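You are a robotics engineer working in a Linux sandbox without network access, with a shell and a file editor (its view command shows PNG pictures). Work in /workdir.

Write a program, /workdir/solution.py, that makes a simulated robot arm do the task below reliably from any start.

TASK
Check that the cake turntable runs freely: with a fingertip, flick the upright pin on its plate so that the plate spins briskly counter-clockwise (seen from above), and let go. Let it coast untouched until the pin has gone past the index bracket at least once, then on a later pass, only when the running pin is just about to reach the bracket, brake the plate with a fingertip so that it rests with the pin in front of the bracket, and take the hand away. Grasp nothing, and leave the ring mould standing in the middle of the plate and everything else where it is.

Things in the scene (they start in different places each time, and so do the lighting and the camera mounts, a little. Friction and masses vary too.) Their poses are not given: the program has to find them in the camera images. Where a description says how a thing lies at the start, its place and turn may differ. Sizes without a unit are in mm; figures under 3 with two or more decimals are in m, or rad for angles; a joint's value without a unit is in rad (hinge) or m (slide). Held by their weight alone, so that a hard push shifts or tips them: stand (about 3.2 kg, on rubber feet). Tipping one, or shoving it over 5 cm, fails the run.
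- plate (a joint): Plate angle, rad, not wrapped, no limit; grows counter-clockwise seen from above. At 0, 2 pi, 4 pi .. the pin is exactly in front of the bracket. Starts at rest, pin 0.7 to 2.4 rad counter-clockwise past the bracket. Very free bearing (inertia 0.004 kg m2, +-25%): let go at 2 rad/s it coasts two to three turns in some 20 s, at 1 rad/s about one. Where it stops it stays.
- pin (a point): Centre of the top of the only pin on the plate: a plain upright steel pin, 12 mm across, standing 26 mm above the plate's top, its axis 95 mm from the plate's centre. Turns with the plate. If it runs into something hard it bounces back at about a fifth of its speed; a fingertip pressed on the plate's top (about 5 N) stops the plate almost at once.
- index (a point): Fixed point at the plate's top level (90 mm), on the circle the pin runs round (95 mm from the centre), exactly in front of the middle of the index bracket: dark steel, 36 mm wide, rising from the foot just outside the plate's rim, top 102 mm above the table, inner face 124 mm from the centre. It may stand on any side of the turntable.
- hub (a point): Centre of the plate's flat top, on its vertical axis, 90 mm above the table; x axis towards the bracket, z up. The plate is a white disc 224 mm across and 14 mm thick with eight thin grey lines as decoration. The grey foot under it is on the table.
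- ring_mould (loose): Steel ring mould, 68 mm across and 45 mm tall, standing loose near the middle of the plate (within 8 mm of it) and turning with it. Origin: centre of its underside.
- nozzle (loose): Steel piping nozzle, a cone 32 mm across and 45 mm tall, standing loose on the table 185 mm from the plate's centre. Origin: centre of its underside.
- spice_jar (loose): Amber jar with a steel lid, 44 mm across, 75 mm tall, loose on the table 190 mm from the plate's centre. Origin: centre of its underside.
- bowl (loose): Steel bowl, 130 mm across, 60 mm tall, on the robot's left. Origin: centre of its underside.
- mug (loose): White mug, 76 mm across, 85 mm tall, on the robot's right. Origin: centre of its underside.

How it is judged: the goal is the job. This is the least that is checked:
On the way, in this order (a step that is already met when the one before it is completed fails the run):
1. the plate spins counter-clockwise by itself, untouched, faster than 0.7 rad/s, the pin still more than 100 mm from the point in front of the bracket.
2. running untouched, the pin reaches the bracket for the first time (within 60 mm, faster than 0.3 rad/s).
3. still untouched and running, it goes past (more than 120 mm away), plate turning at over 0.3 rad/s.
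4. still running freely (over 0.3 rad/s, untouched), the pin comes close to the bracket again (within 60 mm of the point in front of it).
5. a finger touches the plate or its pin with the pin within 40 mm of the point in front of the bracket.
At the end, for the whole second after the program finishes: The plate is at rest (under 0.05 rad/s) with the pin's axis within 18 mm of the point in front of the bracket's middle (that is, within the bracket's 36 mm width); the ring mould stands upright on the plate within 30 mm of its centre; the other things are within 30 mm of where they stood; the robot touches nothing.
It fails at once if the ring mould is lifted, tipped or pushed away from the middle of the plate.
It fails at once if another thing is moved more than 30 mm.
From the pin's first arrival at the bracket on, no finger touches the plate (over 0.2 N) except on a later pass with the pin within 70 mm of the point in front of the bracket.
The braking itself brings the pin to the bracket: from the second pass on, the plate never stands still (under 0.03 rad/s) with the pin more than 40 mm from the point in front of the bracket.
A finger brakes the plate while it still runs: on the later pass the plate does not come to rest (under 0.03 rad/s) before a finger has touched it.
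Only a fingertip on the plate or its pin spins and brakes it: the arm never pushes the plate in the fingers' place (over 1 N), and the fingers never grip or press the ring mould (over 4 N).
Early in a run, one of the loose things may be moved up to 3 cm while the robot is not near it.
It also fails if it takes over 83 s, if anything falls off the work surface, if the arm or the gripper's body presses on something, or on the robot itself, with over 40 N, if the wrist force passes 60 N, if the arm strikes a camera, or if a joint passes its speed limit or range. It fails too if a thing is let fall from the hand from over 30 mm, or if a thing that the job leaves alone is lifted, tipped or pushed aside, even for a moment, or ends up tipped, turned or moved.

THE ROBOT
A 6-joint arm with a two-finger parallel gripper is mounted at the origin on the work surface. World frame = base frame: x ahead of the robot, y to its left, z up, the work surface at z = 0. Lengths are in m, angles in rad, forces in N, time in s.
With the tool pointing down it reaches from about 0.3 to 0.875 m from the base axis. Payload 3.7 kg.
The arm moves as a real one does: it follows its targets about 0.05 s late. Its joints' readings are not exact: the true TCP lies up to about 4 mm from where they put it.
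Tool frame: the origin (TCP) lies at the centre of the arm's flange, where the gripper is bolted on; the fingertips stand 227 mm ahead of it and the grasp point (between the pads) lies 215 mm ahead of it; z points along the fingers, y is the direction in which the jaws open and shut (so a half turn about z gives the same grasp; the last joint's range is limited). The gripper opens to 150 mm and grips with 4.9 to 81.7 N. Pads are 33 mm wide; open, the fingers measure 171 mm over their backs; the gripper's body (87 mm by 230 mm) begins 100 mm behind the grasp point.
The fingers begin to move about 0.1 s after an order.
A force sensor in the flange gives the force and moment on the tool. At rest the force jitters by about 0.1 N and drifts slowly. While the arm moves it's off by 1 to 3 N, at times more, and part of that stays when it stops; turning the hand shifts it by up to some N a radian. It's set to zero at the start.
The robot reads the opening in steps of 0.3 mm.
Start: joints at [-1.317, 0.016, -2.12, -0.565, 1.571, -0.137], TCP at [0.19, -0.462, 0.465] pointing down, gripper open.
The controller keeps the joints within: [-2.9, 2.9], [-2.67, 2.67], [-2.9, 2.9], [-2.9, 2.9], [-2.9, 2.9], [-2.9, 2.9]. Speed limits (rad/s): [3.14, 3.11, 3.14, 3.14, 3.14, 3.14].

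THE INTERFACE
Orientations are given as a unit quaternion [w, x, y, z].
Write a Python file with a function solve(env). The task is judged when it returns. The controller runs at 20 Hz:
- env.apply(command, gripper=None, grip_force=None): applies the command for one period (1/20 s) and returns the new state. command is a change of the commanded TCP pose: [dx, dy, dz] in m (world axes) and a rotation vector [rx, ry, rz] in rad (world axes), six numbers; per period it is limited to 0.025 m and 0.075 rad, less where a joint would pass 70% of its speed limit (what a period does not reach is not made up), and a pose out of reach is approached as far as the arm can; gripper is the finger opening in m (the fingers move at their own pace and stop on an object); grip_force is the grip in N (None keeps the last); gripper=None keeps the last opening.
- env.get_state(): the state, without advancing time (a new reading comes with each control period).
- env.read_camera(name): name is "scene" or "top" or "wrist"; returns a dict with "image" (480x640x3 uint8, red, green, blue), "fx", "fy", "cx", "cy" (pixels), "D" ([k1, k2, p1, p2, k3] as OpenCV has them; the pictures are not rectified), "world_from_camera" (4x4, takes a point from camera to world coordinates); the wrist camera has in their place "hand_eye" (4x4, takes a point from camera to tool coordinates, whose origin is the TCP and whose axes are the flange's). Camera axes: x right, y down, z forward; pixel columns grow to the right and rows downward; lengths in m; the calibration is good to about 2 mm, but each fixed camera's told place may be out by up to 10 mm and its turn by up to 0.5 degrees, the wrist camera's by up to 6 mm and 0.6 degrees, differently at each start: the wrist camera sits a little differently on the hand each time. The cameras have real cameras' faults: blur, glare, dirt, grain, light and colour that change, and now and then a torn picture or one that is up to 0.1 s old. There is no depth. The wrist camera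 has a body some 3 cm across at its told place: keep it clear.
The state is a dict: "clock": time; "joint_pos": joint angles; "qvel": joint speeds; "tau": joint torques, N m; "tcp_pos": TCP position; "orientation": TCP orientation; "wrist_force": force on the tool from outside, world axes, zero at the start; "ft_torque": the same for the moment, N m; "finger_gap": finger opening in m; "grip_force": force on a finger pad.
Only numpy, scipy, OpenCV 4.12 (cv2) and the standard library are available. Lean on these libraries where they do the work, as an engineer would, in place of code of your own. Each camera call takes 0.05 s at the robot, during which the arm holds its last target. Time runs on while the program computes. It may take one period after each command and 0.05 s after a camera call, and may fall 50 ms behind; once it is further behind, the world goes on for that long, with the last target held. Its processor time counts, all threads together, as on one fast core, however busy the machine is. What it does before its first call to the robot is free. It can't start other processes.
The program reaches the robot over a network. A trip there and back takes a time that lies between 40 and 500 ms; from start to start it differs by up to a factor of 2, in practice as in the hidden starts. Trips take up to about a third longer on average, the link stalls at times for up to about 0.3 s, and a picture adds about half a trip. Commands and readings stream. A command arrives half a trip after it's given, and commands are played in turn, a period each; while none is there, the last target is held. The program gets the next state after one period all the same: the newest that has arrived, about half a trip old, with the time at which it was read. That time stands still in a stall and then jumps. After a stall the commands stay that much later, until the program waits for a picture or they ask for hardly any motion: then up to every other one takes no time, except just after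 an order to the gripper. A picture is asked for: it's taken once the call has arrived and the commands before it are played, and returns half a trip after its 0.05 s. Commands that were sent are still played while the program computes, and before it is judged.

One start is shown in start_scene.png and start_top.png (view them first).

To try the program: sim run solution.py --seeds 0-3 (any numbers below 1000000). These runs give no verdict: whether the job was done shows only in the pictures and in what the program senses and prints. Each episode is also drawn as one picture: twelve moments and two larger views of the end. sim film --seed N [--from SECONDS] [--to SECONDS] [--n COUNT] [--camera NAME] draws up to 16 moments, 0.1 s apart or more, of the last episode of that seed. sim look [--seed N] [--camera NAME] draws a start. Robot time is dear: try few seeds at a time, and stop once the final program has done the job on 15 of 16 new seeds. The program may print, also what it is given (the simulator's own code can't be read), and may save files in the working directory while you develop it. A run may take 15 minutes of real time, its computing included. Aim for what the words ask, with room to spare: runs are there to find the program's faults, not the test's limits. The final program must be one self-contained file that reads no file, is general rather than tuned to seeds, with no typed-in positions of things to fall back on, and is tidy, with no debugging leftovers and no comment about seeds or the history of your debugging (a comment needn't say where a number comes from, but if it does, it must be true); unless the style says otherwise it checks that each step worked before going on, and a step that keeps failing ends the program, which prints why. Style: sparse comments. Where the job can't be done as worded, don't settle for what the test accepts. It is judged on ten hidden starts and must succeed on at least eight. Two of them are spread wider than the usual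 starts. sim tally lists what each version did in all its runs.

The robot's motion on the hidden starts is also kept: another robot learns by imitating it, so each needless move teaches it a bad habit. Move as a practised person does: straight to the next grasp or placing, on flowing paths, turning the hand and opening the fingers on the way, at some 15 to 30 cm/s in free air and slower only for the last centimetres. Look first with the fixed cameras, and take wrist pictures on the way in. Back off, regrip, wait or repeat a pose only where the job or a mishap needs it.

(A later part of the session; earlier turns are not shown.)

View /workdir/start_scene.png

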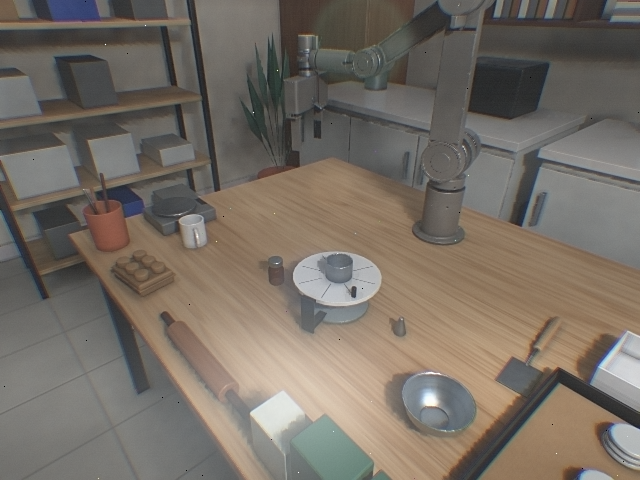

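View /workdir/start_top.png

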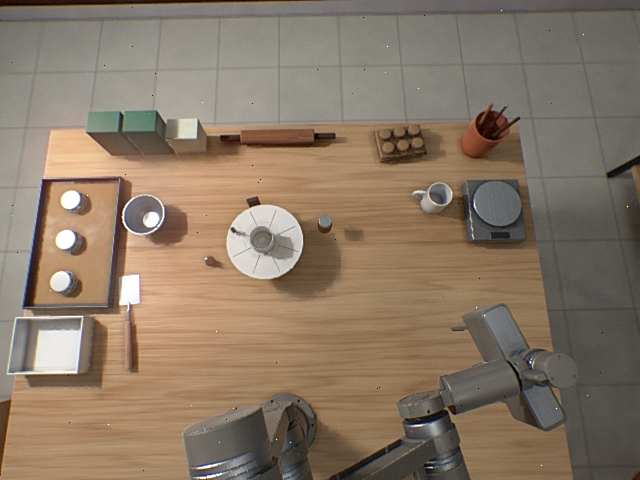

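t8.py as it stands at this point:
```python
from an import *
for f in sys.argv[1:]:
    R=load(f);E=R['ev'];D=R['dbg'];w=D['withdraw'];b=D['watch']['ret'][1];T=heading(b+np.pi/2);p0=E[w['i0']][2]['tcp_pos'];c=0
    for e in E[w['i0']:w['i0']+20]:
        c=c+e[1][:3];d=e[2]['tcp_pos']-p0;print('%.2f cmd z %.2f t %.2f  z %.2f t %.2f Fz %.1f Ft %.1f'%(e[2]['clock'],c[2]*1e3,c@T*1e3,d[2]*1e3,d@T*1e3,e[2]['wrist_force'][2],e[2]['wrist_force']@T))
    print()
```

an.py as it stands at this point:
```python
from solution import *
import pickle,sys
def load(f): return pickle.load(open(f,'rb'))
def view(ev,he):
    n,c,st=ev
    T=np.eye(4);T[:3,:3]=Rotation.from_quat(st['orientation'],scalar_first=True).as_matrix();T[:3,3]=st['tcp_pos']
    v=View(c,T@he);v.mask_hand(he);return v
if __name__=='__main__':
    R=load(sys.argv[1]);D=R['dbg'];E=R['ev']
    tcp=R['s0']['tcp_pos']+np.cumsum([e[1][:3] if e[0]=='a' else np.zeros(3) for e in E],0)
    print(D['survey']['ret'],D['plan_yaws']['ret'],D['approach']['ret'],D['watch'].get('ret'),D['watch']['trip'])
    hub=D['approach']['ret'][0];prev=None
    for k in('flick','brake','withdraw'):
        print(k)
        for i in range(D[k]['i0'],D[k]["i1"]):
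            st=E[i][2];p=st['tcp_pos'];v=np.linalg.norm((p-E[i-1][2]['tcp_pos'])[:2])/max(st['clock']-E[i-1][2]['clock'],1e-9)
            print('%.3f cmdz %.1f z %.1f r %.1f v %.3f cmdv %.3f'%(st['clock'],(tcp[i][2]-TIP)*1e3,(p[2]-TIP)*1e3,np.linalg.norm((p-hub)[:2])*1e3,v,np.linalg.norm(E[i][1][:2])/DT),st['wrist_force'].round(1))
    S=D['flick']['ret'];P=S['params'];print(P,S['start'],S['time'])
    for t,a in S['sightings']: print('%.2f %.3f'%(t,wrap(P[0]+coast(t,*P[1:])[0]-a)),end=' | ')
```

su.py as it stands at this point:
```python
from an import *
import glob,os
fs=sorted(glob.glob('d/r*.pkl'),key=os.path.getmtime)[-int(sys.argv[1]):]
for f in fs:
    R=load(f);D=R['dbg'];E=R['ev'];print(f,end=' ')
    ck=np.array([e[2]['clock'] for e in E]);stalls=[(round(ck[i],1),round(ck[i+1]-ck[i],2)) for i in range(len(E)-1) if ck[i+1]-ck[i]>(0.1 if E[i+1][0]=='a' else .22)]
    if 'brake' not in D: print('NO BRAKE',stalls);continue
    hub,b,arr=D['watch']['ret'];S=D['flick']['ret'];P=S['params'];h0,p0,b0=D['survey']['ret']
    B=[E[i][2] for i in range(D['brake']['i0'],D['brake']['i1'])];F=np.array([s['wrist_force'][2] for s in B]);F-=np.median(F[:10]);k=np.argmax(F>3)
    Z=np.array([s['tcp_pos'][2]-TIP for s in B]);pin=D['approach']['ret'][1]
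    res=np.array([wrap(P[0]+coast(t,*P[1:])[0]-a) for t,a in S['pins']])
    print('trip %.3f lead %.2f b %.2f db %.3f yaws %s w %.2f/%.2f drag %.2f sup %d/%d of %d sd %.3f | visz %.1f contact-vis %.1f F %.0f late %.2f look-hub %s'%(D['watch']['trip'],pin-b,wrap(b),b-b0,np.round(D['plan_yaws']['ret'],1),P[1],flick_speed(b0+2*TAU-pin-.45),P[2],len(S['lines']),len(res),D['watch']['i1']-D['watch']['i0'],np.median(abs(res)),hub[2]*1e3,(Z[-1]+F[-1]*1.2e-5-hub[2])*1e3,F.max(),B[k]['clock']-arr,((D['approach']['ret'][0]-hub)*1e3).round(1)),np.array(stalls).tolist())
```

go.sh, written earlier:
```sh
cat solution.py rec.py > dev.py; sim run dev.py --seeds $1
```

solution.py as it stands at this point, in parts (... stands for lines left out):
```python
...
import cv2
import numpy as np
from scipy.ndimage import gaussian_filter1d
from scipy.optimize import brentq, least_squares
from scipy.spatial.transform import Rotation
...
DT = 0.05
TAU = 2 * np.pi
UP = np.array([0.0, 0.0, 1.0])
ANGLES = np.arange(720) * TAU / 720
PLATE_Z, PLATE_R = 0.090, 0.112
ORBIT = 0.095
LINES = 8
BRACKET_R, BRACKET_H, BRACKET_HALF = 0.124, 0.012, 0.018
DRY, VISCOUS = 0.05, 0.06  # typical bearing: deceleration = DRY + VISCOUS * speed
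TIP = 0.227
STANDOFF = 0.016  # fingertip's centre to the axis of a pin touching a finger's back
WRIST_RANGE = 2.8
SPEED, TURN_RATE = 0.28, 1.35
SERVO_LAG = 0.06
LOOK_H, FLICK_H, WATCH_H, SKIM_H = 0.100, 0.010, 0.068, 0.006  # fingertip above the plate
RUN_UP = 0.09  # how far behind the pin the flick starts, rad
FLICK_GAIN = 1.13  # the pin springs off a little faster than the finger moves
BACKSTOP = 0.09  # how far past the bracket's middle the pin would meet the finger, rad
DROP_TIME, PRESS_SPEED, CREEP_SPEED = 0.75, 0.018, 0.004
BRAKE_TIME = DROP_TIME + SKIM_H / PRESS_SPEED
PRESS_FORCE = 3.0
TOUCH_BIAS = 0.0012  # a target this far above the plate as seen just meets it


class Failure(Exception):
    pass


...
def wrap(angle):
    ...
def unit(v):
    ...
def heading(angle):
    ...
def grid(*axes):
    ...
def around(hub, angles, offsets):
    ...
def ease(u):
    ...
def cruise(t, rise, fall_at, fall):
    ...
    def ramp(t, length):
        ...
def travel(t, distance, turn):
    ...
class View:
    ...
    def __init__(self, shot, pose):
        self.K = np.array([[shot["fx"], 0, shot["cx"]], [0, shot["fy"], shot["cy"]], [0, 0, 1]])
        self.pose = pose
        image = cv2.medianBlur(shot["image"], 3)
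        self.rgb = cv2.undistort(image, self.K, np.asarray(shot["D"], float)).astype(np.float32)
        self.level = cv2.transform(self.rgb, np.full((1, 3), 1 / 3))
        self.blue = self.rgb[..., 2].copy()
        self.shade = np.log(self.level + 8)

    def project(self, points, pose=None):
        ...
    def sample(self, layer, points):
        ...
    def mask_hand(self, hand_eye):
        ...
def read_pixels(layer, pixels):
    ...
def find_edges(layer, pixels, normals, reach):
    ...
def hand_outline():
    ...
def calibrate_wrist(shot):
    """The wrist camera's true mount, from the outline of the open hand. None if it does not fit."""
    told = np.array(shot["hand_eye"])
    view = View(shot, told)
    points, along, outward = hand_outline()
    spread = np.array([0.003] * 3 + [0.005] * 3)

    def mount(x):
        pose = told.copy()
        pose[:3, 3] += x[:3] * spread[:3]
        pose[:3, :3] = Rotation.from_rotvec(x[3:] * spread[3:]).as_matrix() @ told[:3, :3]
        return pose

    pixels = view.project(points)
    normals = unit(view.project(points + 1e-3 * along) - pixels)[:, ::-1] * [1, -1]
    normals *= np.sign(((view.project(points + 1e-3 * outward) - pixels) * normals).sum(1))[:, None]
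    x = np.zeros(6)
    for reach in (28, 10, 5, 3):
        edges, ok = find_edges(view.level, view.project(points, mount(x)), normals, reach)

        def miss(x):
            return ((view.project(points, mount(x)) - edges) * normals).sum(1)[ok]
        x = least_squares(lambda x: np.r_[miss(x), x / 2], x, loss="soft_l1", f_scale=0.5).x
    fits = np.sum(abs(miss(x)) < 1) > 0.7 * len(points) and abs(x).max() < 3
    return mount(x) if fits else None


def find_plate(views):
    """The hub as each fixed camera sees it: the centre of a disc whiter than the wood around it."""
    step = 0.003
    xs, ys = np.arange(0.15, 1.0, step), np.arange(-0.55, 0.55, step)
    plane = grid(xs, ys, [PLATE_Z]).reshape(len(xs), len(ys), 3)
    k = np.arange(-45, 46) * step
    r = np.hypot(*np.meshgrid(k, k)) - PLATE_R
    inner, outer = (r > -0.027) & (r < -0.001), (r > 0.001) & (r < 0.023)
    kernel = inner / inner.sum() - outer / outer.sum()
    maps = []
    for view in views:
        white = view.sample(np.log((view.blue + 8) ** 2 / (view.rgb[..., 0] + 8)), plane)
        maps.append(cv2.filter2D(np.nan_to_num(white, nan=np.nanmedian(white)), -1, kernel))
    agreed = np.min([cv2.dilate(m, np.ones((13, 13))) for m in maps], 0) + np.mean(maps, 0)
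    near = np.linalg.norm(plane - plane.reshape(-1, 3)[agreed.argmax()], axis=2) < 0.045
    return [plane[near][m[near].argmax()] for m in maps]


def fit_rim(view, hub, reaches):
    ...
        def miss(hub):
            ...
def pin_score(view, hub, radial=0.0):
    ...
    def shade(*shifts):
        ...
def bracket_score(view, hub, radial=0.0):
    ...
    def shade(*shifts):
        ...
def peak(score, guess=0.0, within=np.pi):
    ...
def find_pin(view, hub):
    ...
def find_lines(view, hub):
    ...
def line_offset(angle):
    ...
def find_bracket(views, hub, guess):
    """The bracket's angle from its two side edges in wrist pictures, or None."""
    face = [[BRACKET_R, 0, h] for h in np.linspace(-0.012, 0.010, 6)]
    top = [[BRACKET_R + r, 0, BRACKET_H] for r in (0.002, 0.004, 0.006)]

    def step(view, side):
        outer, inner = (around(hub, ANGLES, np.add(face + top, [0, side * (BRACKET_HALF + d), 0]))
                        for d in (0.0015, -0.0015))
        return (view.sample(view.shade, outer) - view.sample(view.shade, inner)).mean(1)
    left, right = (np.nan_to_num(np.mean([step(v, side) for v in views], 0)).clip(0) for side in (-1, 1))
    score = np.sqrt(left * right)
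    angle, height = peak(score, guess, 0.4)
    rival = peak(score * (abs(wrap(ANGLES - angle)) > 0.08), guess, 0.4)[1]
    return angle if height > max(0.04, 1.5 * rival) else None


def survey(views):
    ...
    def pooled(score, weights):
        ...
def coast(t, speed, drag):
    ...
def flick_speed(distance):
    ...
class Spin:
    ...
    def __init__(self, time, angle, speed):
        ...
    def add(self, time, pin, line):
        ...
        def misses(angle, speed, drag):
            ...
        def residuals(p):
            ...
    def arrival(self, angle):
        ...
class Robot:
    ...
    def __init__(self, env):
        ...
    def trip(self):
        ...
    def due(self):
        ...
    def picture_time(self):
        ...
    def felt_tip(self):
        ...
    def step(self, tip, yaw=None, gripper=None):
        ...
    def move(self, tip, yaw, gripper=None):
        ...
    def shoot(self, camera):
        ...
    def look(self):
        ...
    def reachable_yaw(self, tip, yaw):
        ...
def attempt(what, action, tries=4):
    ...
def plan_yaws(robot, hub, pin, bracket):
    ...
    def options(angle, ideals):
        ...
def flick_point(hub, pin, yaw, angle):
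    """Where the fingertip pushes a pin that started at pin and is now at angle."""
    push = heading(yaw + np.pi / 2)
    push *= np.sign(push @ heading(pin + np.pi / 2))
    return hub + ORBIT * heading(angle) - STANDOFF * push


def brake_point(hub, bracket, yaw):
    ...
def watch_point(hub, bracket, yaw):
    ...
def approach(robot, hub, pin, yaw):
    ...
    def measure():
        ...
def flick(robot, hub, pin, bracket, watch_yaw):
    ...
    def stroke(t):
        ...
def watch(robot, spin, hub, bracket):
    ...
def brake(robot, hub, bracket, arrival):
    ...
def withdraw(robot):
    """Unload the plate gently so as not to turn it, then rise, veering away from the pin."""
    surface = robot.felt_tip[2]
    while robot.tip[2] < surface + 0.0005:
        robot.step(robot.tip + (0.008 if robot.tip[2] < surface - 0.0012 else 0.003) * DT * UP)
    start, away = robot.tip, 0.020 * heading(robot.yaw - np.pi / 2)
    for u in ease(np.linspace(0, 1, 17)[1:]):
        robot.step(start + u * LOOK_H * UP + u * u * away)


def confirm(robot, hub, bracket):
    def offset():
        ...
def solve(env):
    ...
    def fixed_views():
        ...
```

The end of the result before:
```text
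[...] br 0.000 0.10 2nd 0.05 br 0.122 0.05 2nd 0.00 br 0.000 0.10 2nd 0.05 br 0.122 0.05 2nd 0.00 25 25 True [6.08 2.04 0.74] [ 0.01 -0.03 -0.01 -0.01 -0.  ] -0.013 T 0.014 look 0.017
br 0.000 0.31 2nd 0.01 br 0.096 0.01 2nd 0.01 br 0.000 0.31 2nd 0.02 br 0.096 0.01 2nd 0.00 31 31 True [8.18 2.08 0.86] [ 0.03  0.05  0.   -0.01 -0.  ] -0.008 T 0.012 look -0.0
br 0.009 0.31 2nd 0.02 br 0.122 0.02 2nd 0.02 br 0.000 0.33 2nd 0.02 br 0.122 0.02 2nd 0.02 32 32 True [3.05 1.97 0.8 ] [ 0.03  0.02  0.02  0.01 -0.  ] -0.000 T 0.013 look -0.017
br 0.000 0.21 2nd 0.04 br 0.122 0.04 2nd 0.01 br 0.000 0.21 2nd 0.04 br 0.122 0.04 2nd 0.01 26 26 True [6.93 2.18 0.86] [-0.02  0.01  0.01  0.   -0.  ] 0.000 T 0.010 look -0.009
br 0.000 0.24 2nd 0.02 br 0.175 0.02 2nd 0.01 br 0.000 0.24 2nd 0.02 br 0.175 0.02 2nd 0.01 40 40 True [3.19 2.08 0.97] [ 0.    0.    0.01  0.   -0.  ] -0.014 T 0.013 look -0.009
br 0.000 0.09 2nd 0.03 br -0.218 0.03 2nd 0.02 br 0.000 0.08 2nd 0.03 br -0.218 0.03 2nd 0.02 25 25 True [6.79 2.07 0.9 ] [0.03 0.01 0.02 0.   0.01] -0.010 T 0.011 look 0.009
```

```bash
cd /workdir; python3 t8.py d/r92168203.pkl | cut -c1-70; sim film --seed 12 --from 10.9 --to 14.6 --n 16 --camera wrist; cat > t11.py <<'E'
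from an import *
import solution,glob,os
pk=solution.peak;L=[]
def spy(*a):
    r=pk(*a);L.append(r);return r
solution.peak=spy
for f in sorted(glob.glob('d/r*.pkl'),key=os.path.getmtime):
    R=load(f);E=R['ev'];D=R['dbg'];w=D['watch']
    if 'ret' not in w: continue
    hub,b,arr=w['ret'];Vs=[view(e,D['approach']['he']) for e in E[w['i0']:w['i0']+3]];out=f
    for wts in([0,0,0],[1,0,0],[2,0,-1]):
        for v in Vs:
            if any(wts): v.shade=(np.log(v.rgb+8)@np.float32(wts)+0*v.level).astype(np.float32)
        find_bracket(Vs,hub,b);out+=' | %.3f %.2f/%.2f'%(L[-2][0]-b,L[-2][1],L[-1][1])
    print(out)
E
python3 t11.py; cp $(ls -t pics/part*12.png|head -1) d/a.png
```

View /workdir/d/a.png

```text
11.84 cmd z 0.40 t 0.00  z 0.00 t 0.00 Fz 6.2 Ft 1.6
11.89 cmd z 0.80 t 0.00  z -0.01 t -0.00 Fz 6.1 Ft 1.5
11.94 cmd z 0.95 t 0.00  z -0.01 t -0.00 Fz 6.4 Ft 1.7
11.99 cmd z 1.10 t 0.00  z -0.01 t 0.01 Fz 6.4 Ft 1.7
12.04 cmd z 1.25 t 0.00  z -0.01 t -0.00 Fz 6.7 Ft 1.8
12.09 cmd z 1.40 t 0.00  z -0.00 t -0.04 Fz 5.7 Ft 2.0
12.14 cmd z 1.55 t 0.00  z -0.00 t -0.08 Fz 5.2 Ft 2.3
12.19 cmd z 1.70 t 0.00  z 0.01 t -0.12 Fz 4.5 Ft 2.7
12.24 cmd z 1.85 t 0.00  z 0.02 t -0.19 Fz 3.5 Ft 2.8
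12.29 cmd z 2.00 t 0.00  z 0.05 t -0.27 Fz 2.6 Ft 2.6
12.34 cmd z 2.15 t 0.00  z 0.07 t -0.35 Fz 1.4 Ft 2.4
12.39 cmd z 2.37 t 0.00  z 0.10 t -0.42 Fz 0.4 Ft 2.0
12.43 cmd z 3.76 t 0.01  z 0.17 t -0.46 Fz 0.2 Ft 1.9
12.49 cmd z 7.03 t 0.05  z 0.40 t -0.54 Fz 0.1 Ft 2.2
12.54 cmd z 12.50 t 0.21  z 1.20 t -0.63 Fz -0.3 Ft 1.9
12.59 cmd z 20.15 t 0.65  z 3.64 t -0.66 Fz -1.4 Ft 1.0
12.64 cmd z 29.67 t 1.51  z 8.54 t -0.52 Fz -2.2 Ft 1.4
12.69 cmd z 40.55 t 2.95  z 15.99 t -0.16 Fz -1.7 Ft 1.1
12.74 cmd z 52.15 t 5.00  z 25.62 t 0.62 Fz -0.8 Ft 0.6
12.79 cmd z 63.75 t 7.59  z 36.97 t 1.96 Fz -0.0 Ft 0.9

picture: /workdir/pics/part_1_12.png
d/r92161559.pkl | 0.000 0.15/0.01 | 0.000 0.19/0.01 | 0.000 0.28/0.01
d/r92162325.pkl | 0.000 0.23/0.01 | 0.000 0.26/0.01 | 0.000 0.34/0.01
d/r92162334.pkl | 0.000 0.31/0.02 | 0.000 0.34/0.02 | 0.000 0.42/0.02
d/r92162358.pkl | 0.000 0.19/0.01 | 0.000 0.23/0.01 | 0.000 0.33/0.01
d/r92162359.pkl | 0.000 0.28/0.01 | 0.000 0.30/0.01 | 0.000 0.37/0.01
d/r92162537.pkl | 0.009 0.10/0.01 | 0.009 0.14/0.01 | 0.009 0.23/0.00
d/r92162541.pkl | -0.009 0.15/0.03 | 0.000 0.18/0.03 | 0.000 0.27/0.03
d/r92163903.pkl | 0.000 0.18/0.01 | 0.000 0.22/0.01 | 0.000 0.32/0.01
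d/r92163913.pkl | 0.000 0.29/0.01 | 0.000 0.32/0.01 | 0.000 0.41/0.01
d/r92163928.pkl | 0.000 0.18/0.01 | 0.000 0.22/0.01 | 0.000 0.32/0.01
d/r92163968.pkl | 0.000 0.22/0.01 | 0.000 0.26/0.01 | -0.009 0.35/0.01
d/r92164084.pkl | 0.000 0.19/0.05 | 0.000 0.23/0.05 | 0.000 0.33/0.04
d/r92168203.pkl | 0.000 0.10/0.05 | 0.000 0.15/0.06 | 0.000 0.27/0.06
d/r92168367.pkl | 0.000 0.31/0.01 | 0.000 0.34/0.01 | 0.000 0.42/0.01
d/r92168529.pkl | 0.009 0.31/0.02 | 0.000 0.34/0.02 | 0.000 0.42/0.03
d/r92168686.pkl | 0.000 0.21/0.04 | 0.000 0.26/0.04 | 0.000 0.37/0.04
d/r92168859.pkl | 0.000 0.24/0.02 | 0.000 0.28/0.02 | 0.000 0.36/0.01
d/r92169008.pkl | 0.000 0.09/0.03 | 0.000 0.12/0.02 | 0.000 0.19/0.01
```

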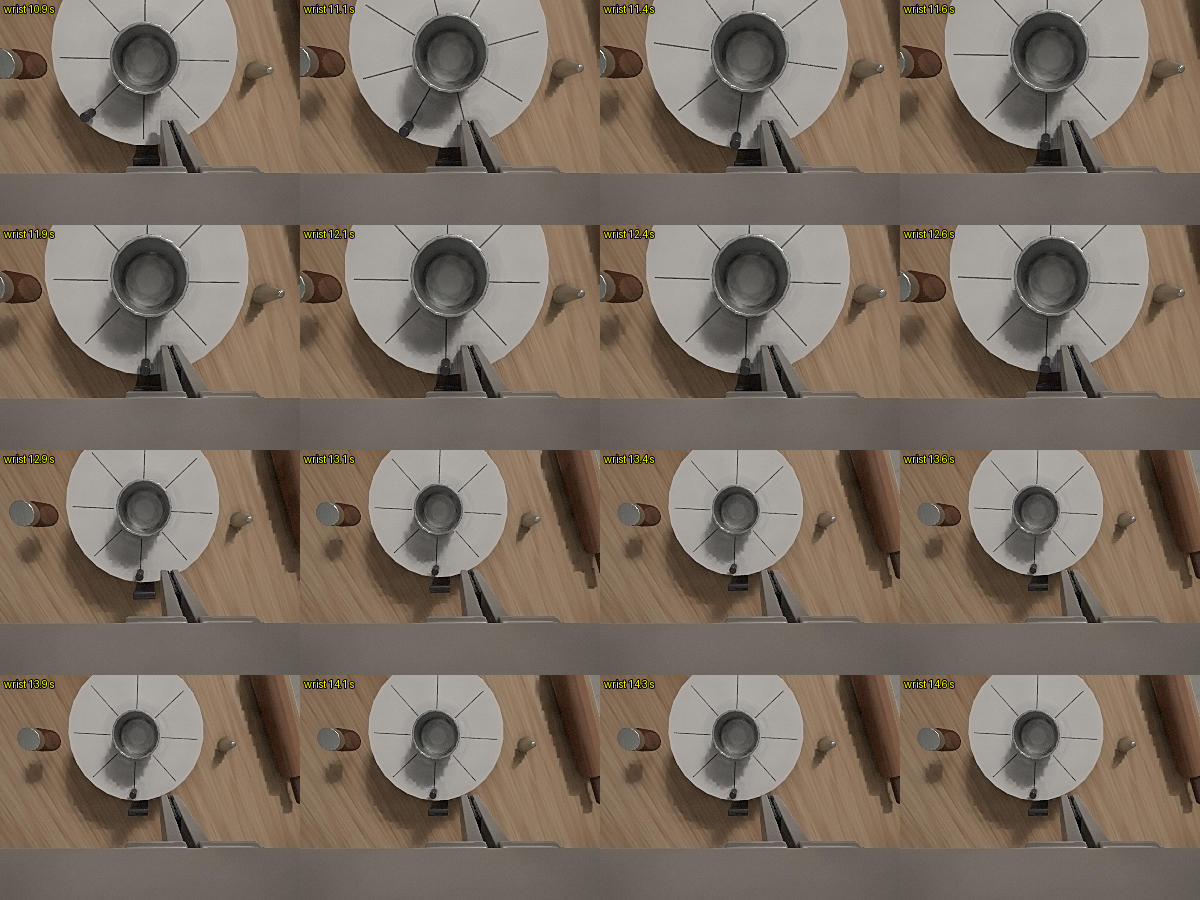

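```bash
cd /workdir; python3 - <<'E'
s=open('solution.py').read()
s=s.replace("(0.008 if robot.tip[2] < surface - 0.0012 else 0.003)","(0.008 if robot.tip[2] < surface - 0.0009 else 0.002)")
s=s.replace("        return (view.sample(view.shade, outer) - view.sample(view.shade, inner)).mean(1)","        wood = np.log((view.red + 8) ** 2 / (view.blue + 8))\n        return (view.sample(wood, outer) - view.sample(wood, inner)).mean(1)")
s=s.replace("max(0.04, 1.5 * rival)","max(0.06, 1.5 * rival)")
s=s.replace("self.blue = self.rgb[..., 2].copy()","self.red, _, self.blue = cv2.split(self.rgb)").replace("view.rgb[..., 0]","view.red")
s=s.replace("TOUCH_BIAS = 0.0012","TOUCH_BIAS = 0.001")
s=s.replace("from the outline","from the outline").replace("    push = heading(yaw + np.pi / 2)\n    push *= np.sign(push @ heading(pin + np.pi / 2))\n    return hub + ORBIT * heading(angle) - STANDOFF * push","    forward = heading(yaw + np.pi / 2) * np.sign(np.cos(yaw - pin))\n    return hub + ORBIT * heading(angle) - STANDOFF * forward")
open('solution.py','w').write(s)
E
sed -n '1,45p;255,560p' solution.py
```

```text
"""Flick the cake turntable, let it coast past the bracket, and brake it there on the next pass.

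The closed fingers are the fingertip. They brake by pressing on the plate just beyond the pin's
resting place, so that they also stop the pin if the link delays the press.
"""
import cv2
import numpy as np
from scipy.ndimage import gaussian_filter1d
from scipy.optimize import brentq, least_squares
from scipy.spatial.transform import Rotation

cv2.setNumThreads(1)

DT = 0.05
TAU = 2 * np.pi
UP = np.array([0.0, 0.0, 1.0])
ANGLES = np.arange(720) * TAU / 720

PLATE_Z, PLATE_R = 0.090, 0.112
ORBIT = 0.095
LINES = 8
BRACKET_R, BRACKET_H, BRACKET_HALF = 0.124, 0.012, 0.018
DRY, VISCOUS = 0.05, 0.06  # typical bearing: deceleration = DRY + VISCOUS * speed

TIP = 0.227
STANDOFF = 0.016  # fingertip's centre to the axis of a pin touching a finger's back
WRIST_RANGE = 2.8
SPEED, TURN_RATE = 0.28, 1.35
SERVO_LAG = 0.06

LOOK_H, FLICK_H, WATCH_H, SKIM_H = 0.100, 0.010, 0.068, 0.006  # fingertip above the plate
RUN_UP = 0.09  # how far behind the pin the flick starts, rad
FLICK_GAIN = 1.13  # the pin springs off a little faster than the finger moves
BACKSTOP = 0.09  # how far past the bracket's middle the pin would meet the finger, rad
DROP_TIME, PRESS_SPEED, CREEP_SPEED = 0.75, 0.018, 0.004
BRAKE_TIME = DROP_TIME + SKIM_H / PRESS_SPEED
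PRESS_FORCE = 3.0
TOUCH_BIAS = 0.001  # a target this far above the plate as seen just meets it


class Failure(Exception):
    pass


# Geometry
    score = gaussian_filter1d(score, 1.5, mode="wrap")
    return ANGLES[score.argmax()] if score.max() > 3 * np.median(score) + 0.004 else None


def line_offset(angle):
    return wrap(LINES * angle) / LINES


def find_bracket(views, hub, guess):
    """The bracket's angle from its two side edges in wrist pictures, or None."""
    face = [[BRACKET_R, 0, h] for h in np.linspace(-0.012, 0.010, 6)]
    top = [[BRACKET_R + r, 0, BRACKET_H] for r in (0.002, 0.004, 0.006)]

    def step(view, side):
        outer, inner = (around(hub, ANGLES, np.add(face + top, [0, side * (BRACKET_HALF + d), 0]))
                        for d in (0.0015, -0.0015))
        wood = np.log((view.red + 8) ** 2 / (view.blue + 8))
        return (view.sample(wood, outer) - view.sample(wood, inner)).mean(1)
    left, right = (np.nan_to_num(np.mean([step(v, side) for v in views], 0)).clip(0) for side in (-1, 1))
    score = np.sqrt(left * right)
    angle, height = peak(score, guess, 0.4)
    rival = peak(score * (abs(wrap(ANGLES - angle)) > 0.08), guess, 0.4)[1]
    return angle if height > max(0.06, 1.5 * rival) else None


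def survey(views):
    """Hub, pin angle and bracket angle from the top and scene views. None if one is not to be seen."""
    hubs = find_plate(views)

    def pooled(score, weights):
        best = [np.max([score(view, hub, r) for r in (-0.004, 0, 0.004)], 0)
                for view, hub in zip(views, hubs)]
        return gaussian_filter1d(np.dot(weights, best), 4, mode="wrap")
    # From above, the bracket is hard to tell from the plate's shadow.
    pins, brackets = pooled(pin_score, [1, 1]), pooled(bracket_score, [0.4, 1])
    lead = (ANGLES[:, None] - ANGLES) % TAU
    both = np.where((lead > 0.45) & (lead < 2.8), pins[:, None] + brackets, 0)
    i, j = np.unravel_index(both.argmax(), both.shape)
    if min(pins[i], brackets[j]) < 0.15:
        return None
    return np.mean(hubs, 0), ANGLES[j] + lead[i, j], ANGLES[j]


# The coasting plate

def coast(t, speed, drag):
    """Angle turned and speed left t after letting go, with drag times the typical friction."""
    rate, floor = VISCOUS * drag, DRY / VISCOUS
    t = np.minimum(t, np.log1p(speed / floor) / rate)
    left = (speed + floor) * np.exp(-rate * t) - floor
    return (speed - left) / rate - floor * t, left


def flick_speed(distance):
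    """A speed that carries even a stiff bearing over the distance with some to spare."""
    t = np.arange(0, 30, 0.01)
    return brentq(lambda speed: np.interp(distance, *coast(t, speed, 1.45)) - 0.45, 1.0, 4.0)


class Spin:
    """The pin's unwrapped angle over time, fitted to sightings of the pin and of the lines."""

    def __init__(self, time, angle, speed):
        self.time, self.start = time, angle
        self.params = np.array([angle, speed, 1.0])
        self.pins, self.lines = [], []
        self.known = False

    def add(self, time, pin, line):
        for sightings, angle in ((self.pins, pin), (self.lines, line)):
            if angle is not None:
                sightings.append((time - self.time, angle))
        if not self.pins or not self.lines:
            return
        pins, lines = np.array(self.pins).T, np.array(self.lines).T

        def misses(angle, speed, drag):
            return (wrap(angle + coast(pins[0], speed, drag)[0] - pins[1]),
                    line_offset(angle + coast(lines[0], speed, drag)[0] - lines[1]))

        def residuals(p):
            pin_miss, line_miss = misses(*p)
            return np.r_[pin_miss / 0.05, line_miss / 0.015, (p[0] - self.start) / 0.2, (p[2] - 1) / 0.25]
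        trials = grid([self.start], np.arange(0.3, 3.2, 0.02), np.linspace(0.6, 1.6, 11))
        pin_miss, line_miss = misses(*trials.T[..., None])
        cost = abs(pin_miss).clip(0, 0.4).sum(1) + abs(line_miss).clip(0, 0.15).sum(1)
        self.params = least_squares(residuals, trials[cost.argmin()], loss="cauchy",
                                    bounds=([-np.inf, 0.1, 0.2], [np.inf, 5, 4])).x
        pin_miss, line_miss = misses(*self.params)
        self.known = np.sum(abs(pin_miss) < 0.1) >= 3 and np.sum(abs(line_miss) < 0.04) >= 8

    def arrival(self, angle):
        """When the pin reaches the angle, and how fast; where it stops if it falls short."""
        t = np.arange(0, 60, 0.02)
        turned, speed = coast(t, *self.params[1:])
        n = max(np.sum(speed > 1e-6), 2)
        return tuple(np.interp(angle - self.params[0], turned[:n], y[:n]) for y in (self.time + t, speed))


# The robot

class Robot:
    """Steers the fingertip, pointing down; yaw is the unwrapped heading of the tool's x axis."""

    def __init__(self, env):
        self.env = env
        self.state = env.get_state()
        self.tcp = np.array(self.state["tcp_pos"])
        self.rotation = Rotation.from_quat(self.state["orientation"], scalar_first=True)
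        self.tip = self.tcp - TIP * UP
        base, *_, wrist = self.state["joint_pos"]
        self.yaw = base - wrist
        self.side_offset = self.tcp @ heading(base + np.pi / 2)
        self.clock = self.state["clock"]
        self.calls = []
        self.hand_eye = None

    @property
    def trip(self):
        return max((np.median(self.calls) - DT) / 1.5, 0.0)

    @property
    def due(self):
        """When the arm will be at the next target given."""
        return self.clock + self.trip + DT + SERVO_LAG

    @property
    def picture_time(self):
        """When the picture that has just arrived was taken."""
        return self.clock - DT - self.trip / 2

    @property
    def felt_tip(self):
        return np.array(self.state["tcp_pos"]) - TIP * UP

    def step(self, tip, yaw=None, gripper=None):
        self.tip, self.yaw = tip, self.yaw if yaw is None else yaw
        tcp, rotation = tip + TIP * UP, Rotation.from_euler("ZX", [self.yaw, np.pi])
        command = np.r_[tcp - self.tcp, (rotation * self.rotation.inv()).as_rotvec()]
        self.state = self.env.apply(command, gripper=gripper)
        self.tcp, self.rotation = tcp, rotation
        self.clock = max(self.clock + DT, self.state["clock"])

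    def move(self, tip, yaw, gripper=None):
        start, start_yaw = self.tip, self.yaw
        size = np.linalg.norm(tip - start), yaw - start_yaw
        for t in np.arange(DT, travel(0, *size)[1] + DT, DT):
            u = travel(t, *size)[0]
            self.step(start + u * (tip - start), start_yaw + u * (yaw - start_yaw), gripper)
            gripper = None

    def shoot(self, camera):
        asked = self.clock
        shot = self.env.read_camera(camera)
        self.state = self.env.get_state()
        self.clock = self.state["clock"]
        self.calls.append(self.clock - asked)
        return shot

    def look(self):
        shot = self.shoot("wrist")
        tool = np.eye(4)
        tool[:3, :3] = Rotation.from_quat(self.state["orientation"], scalar_first=True).as_matrix()
        tool[:3, 3] = self.state["tcp_pos"]
        view = View(shot, tool @ self.hand_eye)
        view.mask_hand(self.hand_eye)
        return view

    def reachable_yaw(self, tip, yaw):
        base = np.arctan2(tip[1], tip[0]) - np.arcsin(self.side_offset / np.hypot(tip[0], tip[1]))
        return np.clip(yaw, base - WRIST_RANGE, base + WRIST_RANGE)


# The job

def attempt(what, action, tries=4):
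    for _ in range(tries):
        result = action()
        if result is not None:
            return result
    raise Failure(f"could not {what}")


def plan_yaws(robot, hub, pin, bracket):
    """Yaws for the flick (a finger's back to the pin) and the brake (camera over the plate)."""
    def options(angle, ideals):
        yaws = robot.reachable_yaw(hub + ORBIT * heading(angle), ideals)
        return [(y, abs(y - ideal)) for y, ideal in zip(yaws, ideals) if abs(y - ideal) < 0.5]
    stroke = pin + 0.25
    flicks = options(stroke, wrap(stroke) + np.pi * np.arange(-2, 3))
    brakes = options(bracket + 0.3, wrap(bracket + np.pi) + TAU * np.arange(-1, 2))
    return min((0.6 * abs(f - robot.yaw) + abs(b - f) + 8 * f_off + 4 * b_off, f, b)
               for f, f_off in flicks for b, b_off in brakes)[1:]


def flick_point(hub, pin, yaw, angle):
    """Where the fingertip pushes a pin that started at pin and is now at angle."""
    forward = heading(yaw + np.pi / 2) * np.sign(np.cos(yaw - pin))
    return hub + ORBIT * heading(angle) - STANDOFF * forward


def brake_point(hub, bracket, yaw):
    stop = hub + ORBIT * heading(bracket + BACKSTOP)
    return stop + STANDOFF * heading(yaw - np.pi / 2) + 0.006 * heading(yaw)


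def watch_point(hub, bracket, yaw):
    """Above the braking place, with the bracket in sight beside the fingers."""
    beside = hub + BRACKET_R * heading(bracket) + 0.050 * heading(yaw - np.pi / 2)
    return beside + 0.048 * heading(yaw) + WATCH_H * UP


def approach(robot, hub, pin, yaw):
    """Close the fingers on the way to the pin, and measure hub and pin from above it."""
    above = flick_point(hub, pin, yaw, pin - RUN_UP) - 0.02 * heading(yaw) + LOOK_H * UP
    robot.move(above, yaw, gripper=0.0)

    def measure():
        view = robot.look()
        centre = fit_rim(view, hub, (30, 8, 3))
        if centre is None or abs(centre[2] - PLATE_Z) > 0.012:
            return None
        line = find_lines(view, centre)
        return None if line is None else (centre, pin + line_offset(line - pin))
    measured = attempt("see the plate from the wrist", measure)
    if robot.state["finger_gap"] > 0.004:
        raise Failure("the fingers did not close")
    return measured


def flick(robot, hub, pin, bracket, watch_yaw):
    """Drop behind the pin, sweep it along its circle, and swing up and over to the bracket."""
    drop, rise, sweep, fall, lift = 0.8, 0.2, 0.35, 0.2, 0.55
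    speed = flick_speed(bracket + 2 * TAU - pin - 0.45)
    push = speed / FLICK_GAIN
    start, yaw, first = robot.tip, robot.yaw, pin - RUN_UP

    def stroke(t):
        return flick_point(hub, pin, yaw, first + push * cruise(t, rise, sweep, fall))
    down = stroke(0) + FLICK_H * UP - start
    across = watch_point(hub, bracket, watch_yaw) - WATCH_H * UP - stroke(sweep + fall)
    size = np.linalg.norm(across), watch_yaw - yaw
    leave = sweep + fall
    spin = Spin(robot.due - DT + drop + sweep, first + push * cruise(sweep, rise, sweep, fall), speed)
    for t in np.arange(DT - drop, leave + travel(0, *size)[1] + DT, DT):
        u = travel(t - leave, *size)[0]
        tip = start + down * ease([(t + drop) / (0.6 * drop)] * 2 + [(t + drop) / drop])
        tip += stroke(t) - stroke(0) + (WATCH_H - FLICK_H) * ease((t - sweep) / lift) * UP + u * across
        robot.step(tip, yaw + u * (watch_yaw - yaw))
    return spin


def watch(robot, spin, hub, bracket):
    """Follow the pin until it is time to brake. Returns the hub, the bracket and the pin's arrival."""
    hubs, views, index, lap = [], [], None, 2
    while True:
        view = robot.look()
        centre = fit_rim(view, hub, (8, 3)) if len(hubs) < 9 else None
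        if centre is not None:
            hubs.append(centre)
            views.append(view)
            hub = np.median(hubs, 0)
        spin.add(robot.picture_time, find_pin(view, hub), find_lines(view, hub))
        if centre is not None and len(views) % 3 == 0:
            found = find_bracket(views[-3:], hub, bracket)
            index = index if found is None else found
            if index is None and len(views) == 3:  # it may be behind the fingers
                robot.move(watch_point(hub, bracket + 0.3, robot.yaw), robot.yaw)

        arrival, speed = spin.arrival((bracket if index is None else index) + lap * TAU)
        spare = arrival - BRAKE_TIME - robot.due
        if spare > 3 * DT + 1.5 * robot.trip:
            continue
        if spin.known and index is not None and speed > 0.3 and spare > -0.45:
            print(f"flicked to {spin.params[1]:.2f} rad/s; braking on pass {lap} at {speed:.2f} rad/s")
            return hub, index, arrival
        if speed <= 0.3:
            raise Failure("could not see the bracket" if index is None else
                          "could not follow the pin" if not spin.known else
                          "the plate is too slow to reach the bracket again")
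        lap += 1


def brake(robot, hub, bracket, arrival):
    """Land the fingertip on the plate as the pin arrives, and press until the plate stands."""
    start, level = robot.tip, hub[2] + TOUCH_BIAS
    across = (brake_point(hub, bracket, robot.yaw) - robot.felt_tip) * [1, 1, 0]
    while robot.due < arrival - BRAKE_TIME:
        robot.step(start)
    begin = robot.due - DT
    drop = max(arrival - SKIM_H / PRESS_SPEED - begin, 0.55)
    down = start[2] - level - SKIM_H - PRESS_SPEED * drop
    t, free = 0.0, []
    while robot.tip[2] > level:
        t += DT
        tip = start + ease(t / drop) * (across - down * UP) - PRESS_SPEED * t * UP
        robot.step(np.r_[tip[:2], max(tip[2], level)])
        free.append(robot.state["wrist_force"][2])
    unloaded = np.median(free[-8:-1])

    # A knock from the pin also shows as force, so the press has to last.
    held, read_at = 0, None
    while held < 5:
        if robot.tip[2] < level - 0.006:
            raise Failure("the fingertip did not find the plate")
        fresh, read_at = robot.state["clock"] != read_at, robot.state["clock"]
```

```bash
cd /workdir; python3 - <<'E'
s=open('solution.py').read()
i=s.index("        arrival, speed = spin.arrival(");j=s.index("def brake(")
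s=s[:i]+'''        for lap in range(2, 10):
            arrival, speed = spin.arrival((bracket if index is None else index) + lap * TAU)
            spare = arrival - BRAKE_TIME - robot.due
            if spare > -0.45:
                break
        if speed > 0.15:
            if spin.known and index is not None and spare < 3 * DT + 1.5 * robot.trip:
                print(f"flicked to {spin.params[1]:.2f} rad/s; braking on pass {lap} at {speed:.2f} rad/s")
                return hub, index, arrival
        elif robot.clock > spin.time + 10:
            raise Failure("could not see the bracket" if index is None else
                          "could not follow the pin" if not spin.known else
                          "the plate is too slow to reach the bracket again")


'''+s[j:]
s=s.replace("hubs, views, index, lap = [], [], None, 2","hubs, views, index = [], [], None")
s=s.replace("robot.move(above, yaw, gripper=0.0)","robot.move(above, yaw, gripper=SHUT_GAP)").replace('["finger_gap"] > 0.004','["finger_gap"] > SHUT_GAP + 0.003')
s=s.replace("STANDOFF = 0.016 ","SHUT_GAP = 0.0015\nSTANDOFF = 0.0165 ")
open('solution.py','w').write(s)
E
python3 -c "
from an import *
R=load('d/r92168203.pkl');print(R['ev'][-1][2]['grip_force'],R['ev'][-1][2]['finger_gap'])"
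bash go.sh 200-203 | grep -v -e printed; python3 su.py 4; python3 -c "
from an import *
import glob,os
R=load(max(glob.glob('d/r*.pkl'),key=os.path.getmtime));print({(round(e[2]['grip_force'],1),round(e[2]['finger_gap'],4)) for e in R['ev'][60:]})"
```

```text
0.0 0.00061
seed 200: ran (14.89 s, 0.07 s of it while the program computed)
  peaks (forces smoothed over 0.04 s; joint_speed as a share of its limit): {'wrist_N': 5.74, 'joint_speed': 0.49}
    flicked to 2.02 rad/s; braking on pass 2 at 1.03 rad/s
    done: the pin rests -5.0 mm from the bracket's middle
    d/r92170160.pkl
seed 201: ran (15.77 s, 0.07 s of it while the program computed)
  peaks (forces smoothed over 0.04 s; joint_speed as a share of its limit): {'wrist_N': 7.25, 'joint_speed': 0.46}
    flicked to 1.99 rad/s; braking on pass 2 at 0.84 rad/s
    done: the pin rests -3.3 mm from the bracket's middle
    d/r92170163.pkl
seed 202: ran (14.46 s, 0.09 s of it while the program computed)
  peaks (forces smoothed over 0.04 s; joint_speed as a share of its limit): {'wrist_N': 6.84, 'joint_speed': 0.47}
    flicked to 2.04 rad/s; braking on pass 2 at 1.21 rad/s
    done: the pin rests +0.0 mm from the bracket's middle
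    d/r92170164.pkl
seed 203: ran (14.77 s, 0.09 s of it while the program computed)
  peaks (forces smoothed over 0.04 s; joint_speed as a share of its limit): {'wrist_N': 10.32, 'joint_speed': 0.46}
    flicked to 2.14 rad/s; braking on pass 2 at 1.09 rad/s
    done: the pin rests +4.1 mm from the bracket's middle
    d/r92170155.pkl
seed 200 drawn, picture: /workdir/pics/film_64_200.png
seed 201 drawn, picture: /workdir/pics/film_64_201.png
seed 202 drawn, picture: /workdir/pics/film_64_202.png
seed 203 drawn, picture: /workdir/pics/film_64_203.png
4 run
d/r92170155.pkl trip 0.050 lead 1.23 b -1.67 db -0.035 yaws [-0.2  1.5] w 2.14/2.08 drag 1.01 sup 31/22 of 31 sd 0.012 | visz 89.5 contact-vis 2.9 F 10 late 0.13 look-hub [-1.5  1.9  0.7] [[3.6, 0.25], [6.0, 0.33], [11.0, 0.19]]
d/r92170160.pkl trip 0.061 lead 1.68 b -2.00 db -0.017 yaws [-0.1  1.2] w 2.02/2.03 drag 1.01 sup 30/20 of 30 sd 0.009 | visz 89.9 contact-vis 2.4 F 8 late -0.00 look-hub [-0.9  1.5  0.5] []
d/r92170163.pkl trip 0.044 lead 1.86 b 0.58 db 0.000 yaws [-0.5 -2.6] w 1.99/2.00 drag 1.15 sup 33/22 of 33 sd 0.006 | visz 90.2 contact-vis 2.5 F 6 late 0.02 look-hub [-1.2 -0.2 -0.3] [[5.7, 0.28], [7.1, 0.31]]
d/r92170164.pkl trip 0.058 lead 1.20 b 1.17 db 0.017 yaws [-0.5 -2. ] w 2.04/2.08 drag 0.84 sup 32/26 of 32 sd 0.011 | visz 90.0 contact-vis 2.3 F 8 late -0.01 look-hub [-1.4 -1.   0.4] [[2.3, 0.1]]
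{(0.8, 0.0015), (2.3, 0.0015), (0.2, 0.0015), (3.1, 0.0015), (3.0, 0.0015), (5.9, 0.0015), (3.2, 0.0015), (2.5, 0.0015), (2.7, 0.0015), (0.3, 0.0015), (0.0, 0.0015), (3.3, 0.0015), (2.0, 0.0015), (1.5, 0.0015), (2.8, 0.0015), (2.2, 0.0015), (3.4, 0.0015), (3.5, 0.0015), (1.3, 0.0015)}
```

```bash
cd /workdir; sim run solution.py --seeds 300-307 | grep -v -e printed -e drawn
```

```text
seed 300: ran (13.9 s, 0.07 s of it while the program computed)
  peaks (forces smoothed over 0.04 s; joint_speed as a share of its limit): {'wrist_N': 8.16, 'joint_speed': 0.53}
    flicked to 2.11 rad/s; braking on pass 2 at 1.31 rad/s
    done: the pin rests -5.8 mm from the bracket's middle
seed 301: ran (13.98 s, 0.07 s of it while the program computed)
  peaks (forces smoothed over 0.04 s; joint_speed as a share of its limit): {'wrist_N': 12.76, 'joint_speed': 0.37}
    flicked to 1.96 rad/s; braking on pass 2 at 0.87 rad/s
    done: the pin rests +0.0 mm from the bracket's middle
seed 302: ran (15.44 s, 0.08 s of it while the program computed)
  peaks (forces smoothed over 0.04 s; joint_speed as a share of its limit): {'wrist_N': 8.32, 'joint_speed': 0.41}
    flicked to 2.16 rad/s; braking on pass 2 at 1.28 rad/s
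    done: the pin rests -1.7 mm from the bracket's middle
seed 303: ran (14.46 s, 0.07 s of it while the program computed)
  peaks (forces smoothed over 0.04 s; joint_speed as a share of its limit): {'wrist_N': 10.61, 'joint_speed': 0.54}
    flicked to 1.90 rad/s; braking on pass 2 at 1.07 rad/s
    done: the pin rests -7.5 mm from the bracket's middle
seed 304: ran (16.15 s, 0.07 s of it while the program computed)
  peaks (forces smoothed over 0.04 s; joint_speed as a share of its limit): {'wrist_N': 6.82, 'joint_speed': 0.43}
    flicked to 2.18 rad/s; braking on pass 2 at 0.93 rad/s
    done: the pin rests -0.8 mm from the bracket's middle
seed 305: ran (15.31 s, 0.07 s of it while the program computed)
  peaks (forces smoothed over 0.04 s; joint_speed as a share of its limit): {'wrist_N': 11.13, 'joint_speed': 0.38}
    flicked to 2.20 rad/s; braking on pass 2 at 1.18 rad/s
    done: the pin rests +0.0 mm from the bracket's middle
seed 306: ran (14.87 s, 0.07 s of it while the program computed)
  peaks (forces smoothed over 0.04 s; joint_speed as a share of its limit): {'wrist_N': 7.69, 'joint_speed': 0.29}
    flicked to 1.98 rad/s; braking on pass 2 at 0.96 rad/s
    done: the pin rests +0.8 mm from the bracket's middle
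seed 307: ran (15.38 s, 0.07 s of it while the program computed)
  peaks (forces smoothed over 0.04 s; joint_speed as a share of its limit): {'wrist_N': 13.6, 'joint_speed': 0.47}
    flicked to 2.07 rad/s; braking on pass 2 at 0.92 rad/s
    done: the pin rests -0.8 mm from the bracket's middle
8 run
```

```bash
cd /workdir; sim run solution.py --seeds 308-315 | grep -v -e printed -e drawn; python3 -c "
import cv2,numpy as np,glob
I=[cv2.resize(cv2.imread(glob.glob('pics/film_*_%d.png'%s)[0])[675:1060,60:540],None,fx=.8,fy=.8) for s in range(300,316)]
cv2.imwrite('d/a.png',np.vstack([np.hstack(I[k:k+4]) for k in range(0,16,4)]))"; sim tally
```

View /workdir/d/a.png

```text
seed 308: ran (15.31 s, 0.07 s of it while the program computed)
  peaks (forces smoothed over 0.04 s; joint_speed as a share of its limit): {'wrist_N': 10.59, 'joint_speed': 0.39}
    flicked to 2.11 rad/s; braking on pass 2 at 1.12 rad/s
    done: the pin rests -4.1 mm from the bracket's middle
seed 309: ran (15.27 s, 0.07 s of it while the program computed)
  peaks (forces smoothed over 0.04 s; joint_speed as a share of its limit): {'wrist_N': 7.05, 'joint_speed': 0.44}
    flicked to 2.12 rad/s; braking on pass 2 at 1.08 rad/s
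    done: the pin rests +2.5 mm from the bracket's middle
seed 310: ran (16.05 s, 0.07 s of it while the program computed)
  peaks (forces smoothed over 0.04 s; joint_speed as a share of its limit): {'wrist_N': 6.08, 'joint_speed': 0.45}
    flicked to 1.90 rad/s; braking on pass 2 at 0.95 rad/s
    done: the pin rests +0.8 mm from the bracket's middle
seed 311: ran (15.97 s, 0.07 s of it while the program computed)
  peaks (forces smoothed over 0.04 s; joint_speed as a share of its limit): {'wrist_N': 6.08, 'joint_speed': 0.46}
    flicked to 2.11 rad/s; braking on pass 2 at 0.85 rad/s
    done: the pin rests +5.8 mm from the bracket's middle
seed 312: ran (14.75 s, 0.07 s of it while the program computed)
  peaks (forces smoothed over 0.04 s; joint_speed as a share of its limit): {'wrist_N': 8.68, 'joint_speed': 0.44}
    flicked to 2.01 rad/s; braking on pass 2 at 1.13 rad/s
    done: the pin rests -1.7 mm from the bracket's middle
seed 313: ran (14.57 s, 0.07 s of it while the program computed)
  peaks (forces smoothed over 0.04 s; joint_speed as a share of its limit): {'wrist_N': 14.05, 'joint_speed': 0.5}
    flicked to 2.07 rad/s; braking on pass 2 at 1.35 rad/s
    done: the pin rests -4.1 mm from the bracket's middle
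seed 314: ran (14.88 s, 0.07 s of it while the program computed)
  peaks (forces smoothed over 0.04 s; joint_speed as a share of its limit): {'wrist_N': 6.18, 'joint_speed': 0.42}
    flicked to 2.18 rad/s; braking on pass 2 at 1.23 rad/s
    done: the pin rests -1.7 mm from the bracket's middle
seed 315: ran (14.02 s, 0.07 s of it while the program computed)
  peaks (forces smoothed over 0.04 s; joint_speed as a share of its limit): {'wrist_N': 7.67, 'joint_speed': 0.36}
    flicked to 2.00 rad/s; braking on pass 2 at 1.35 rad/s
    done: the pin rests +5.0 mm from the bracket's middle
8 run
version 1, probe.py: 1 runs, on seeds 0; peak wrist force 2 N, highest fall 0 mm, largest shift of a thing to be left alone 0 mm
version 2, probe.py: 12 runs, on seeds 0-11; peak wrist force 0 N, highest fall 0 mm, largest shift of a thing to be left alone 0 mm
version 3, probe.py: 1 runs, on seeds 1; peak wrist force 18 N, highest fall 0 mm, largest shift of a thing to be left alone 0 mm
version 4, dev.py: 1 runs, on seeds 1; peak wrist force 33 N, highest fall 0 mm, largest shift of a thing to be left alone 0 mm
version 5, dev.py: 6 runs, on seeds 2-7; peak wrist force 16 N, highest fall 0 mm, largest shift of a thing to be left alone 0 mm
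version 6, probe.py: 2 runs, on seeds 4,7; peak wrist force 0 N, highest fall 0 mm, largest shift of a thing to be left alone 0 mm
version 7, dev.py: 6 runs, on seeds 8-13; peak wrist force 9 N, highest fall 0 mm, largest shift of a thing to be left alone 0 mm
version 8, dev.py: 1 runs, on seeds 12; peak wrist force 4 N, highest fall 0 mm, largest shift of a thing to be left alone 0 mm
version 9, probe.py: 24 runs, on seeds 100-123; peak wrist force 0 N, highest fall 0 mm, largest shift of a thing to be left alone 0 mm
version 10, dev.py: 6 runs, on seeds 12,105,107-108,115,122; peak wrist force 20 N, highest fall 0 mm, largest shift of a thing to be left alone 0 mm
version 11, dev.py: 4 runs, on seeds 200-203; peak wrist force 10 N, highest fall 0 mm, largest shift of a thing to be left alone 0 mm
version 12, solution.py as it stands: 16 runs, on seeds 300-315; peak wrist force 14 N, highest fall 0 mm, largest shift of a thing to be left alone 0 mm
```

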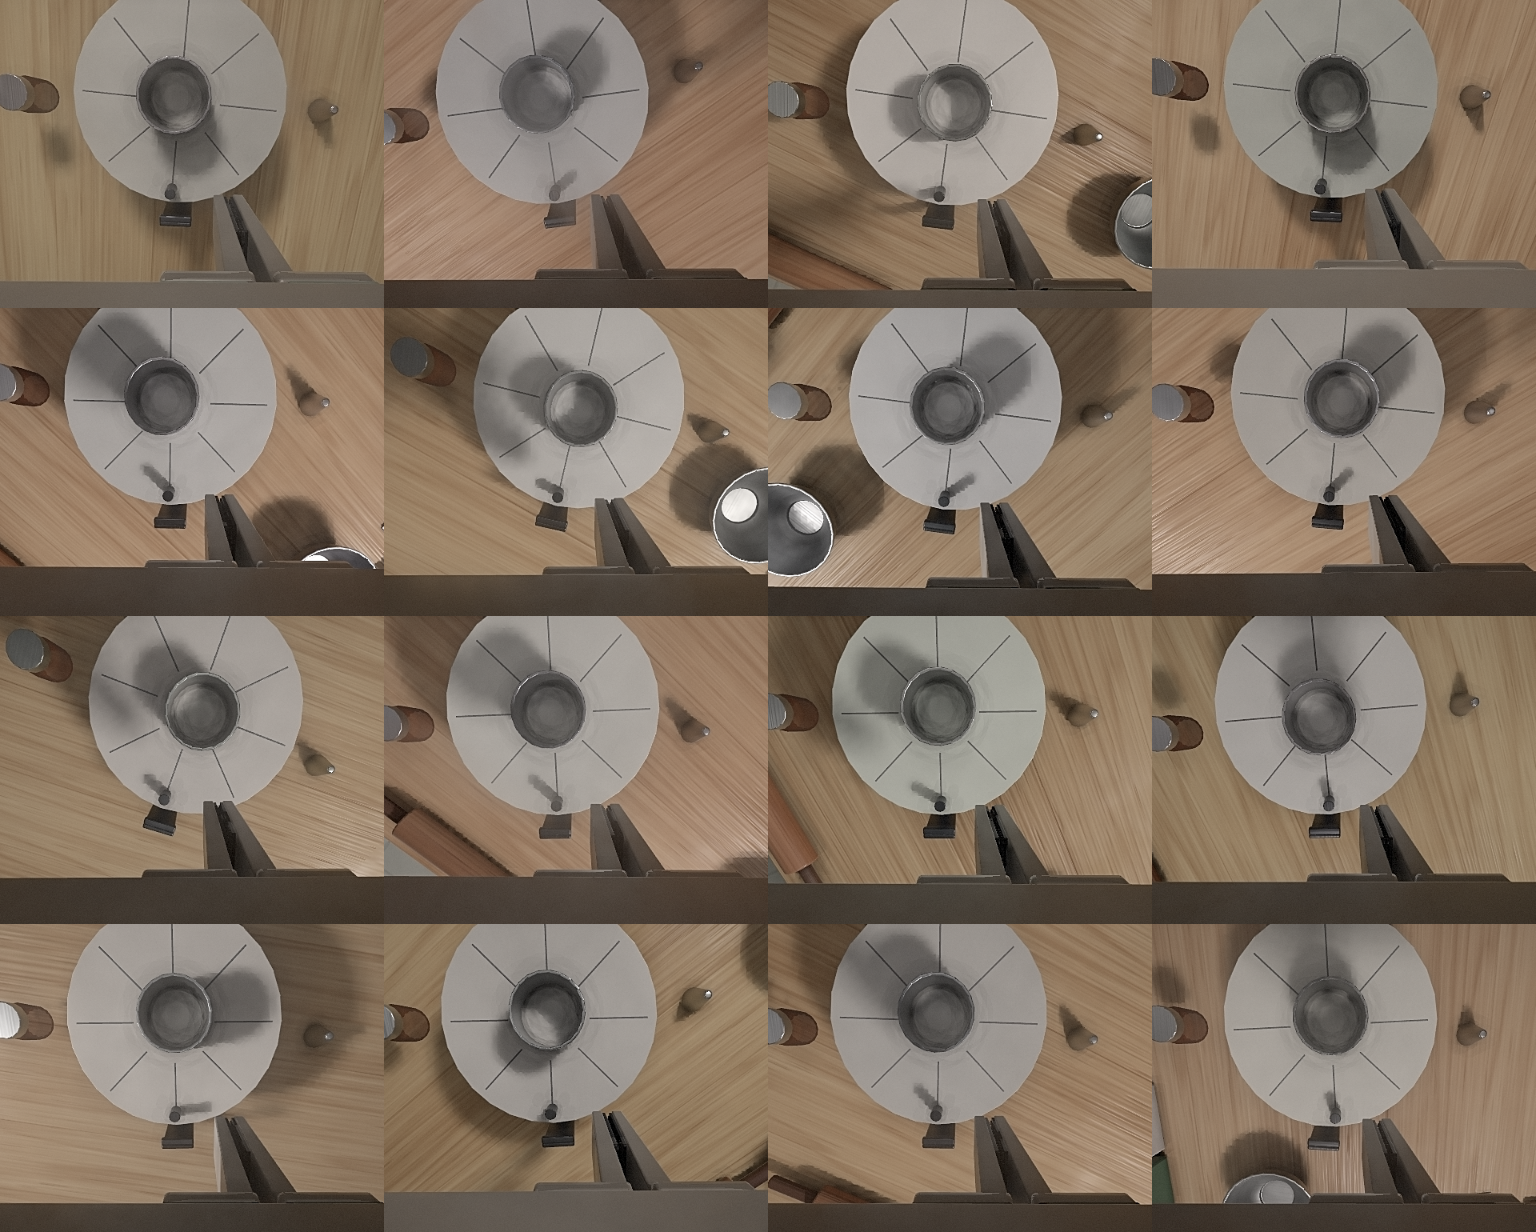

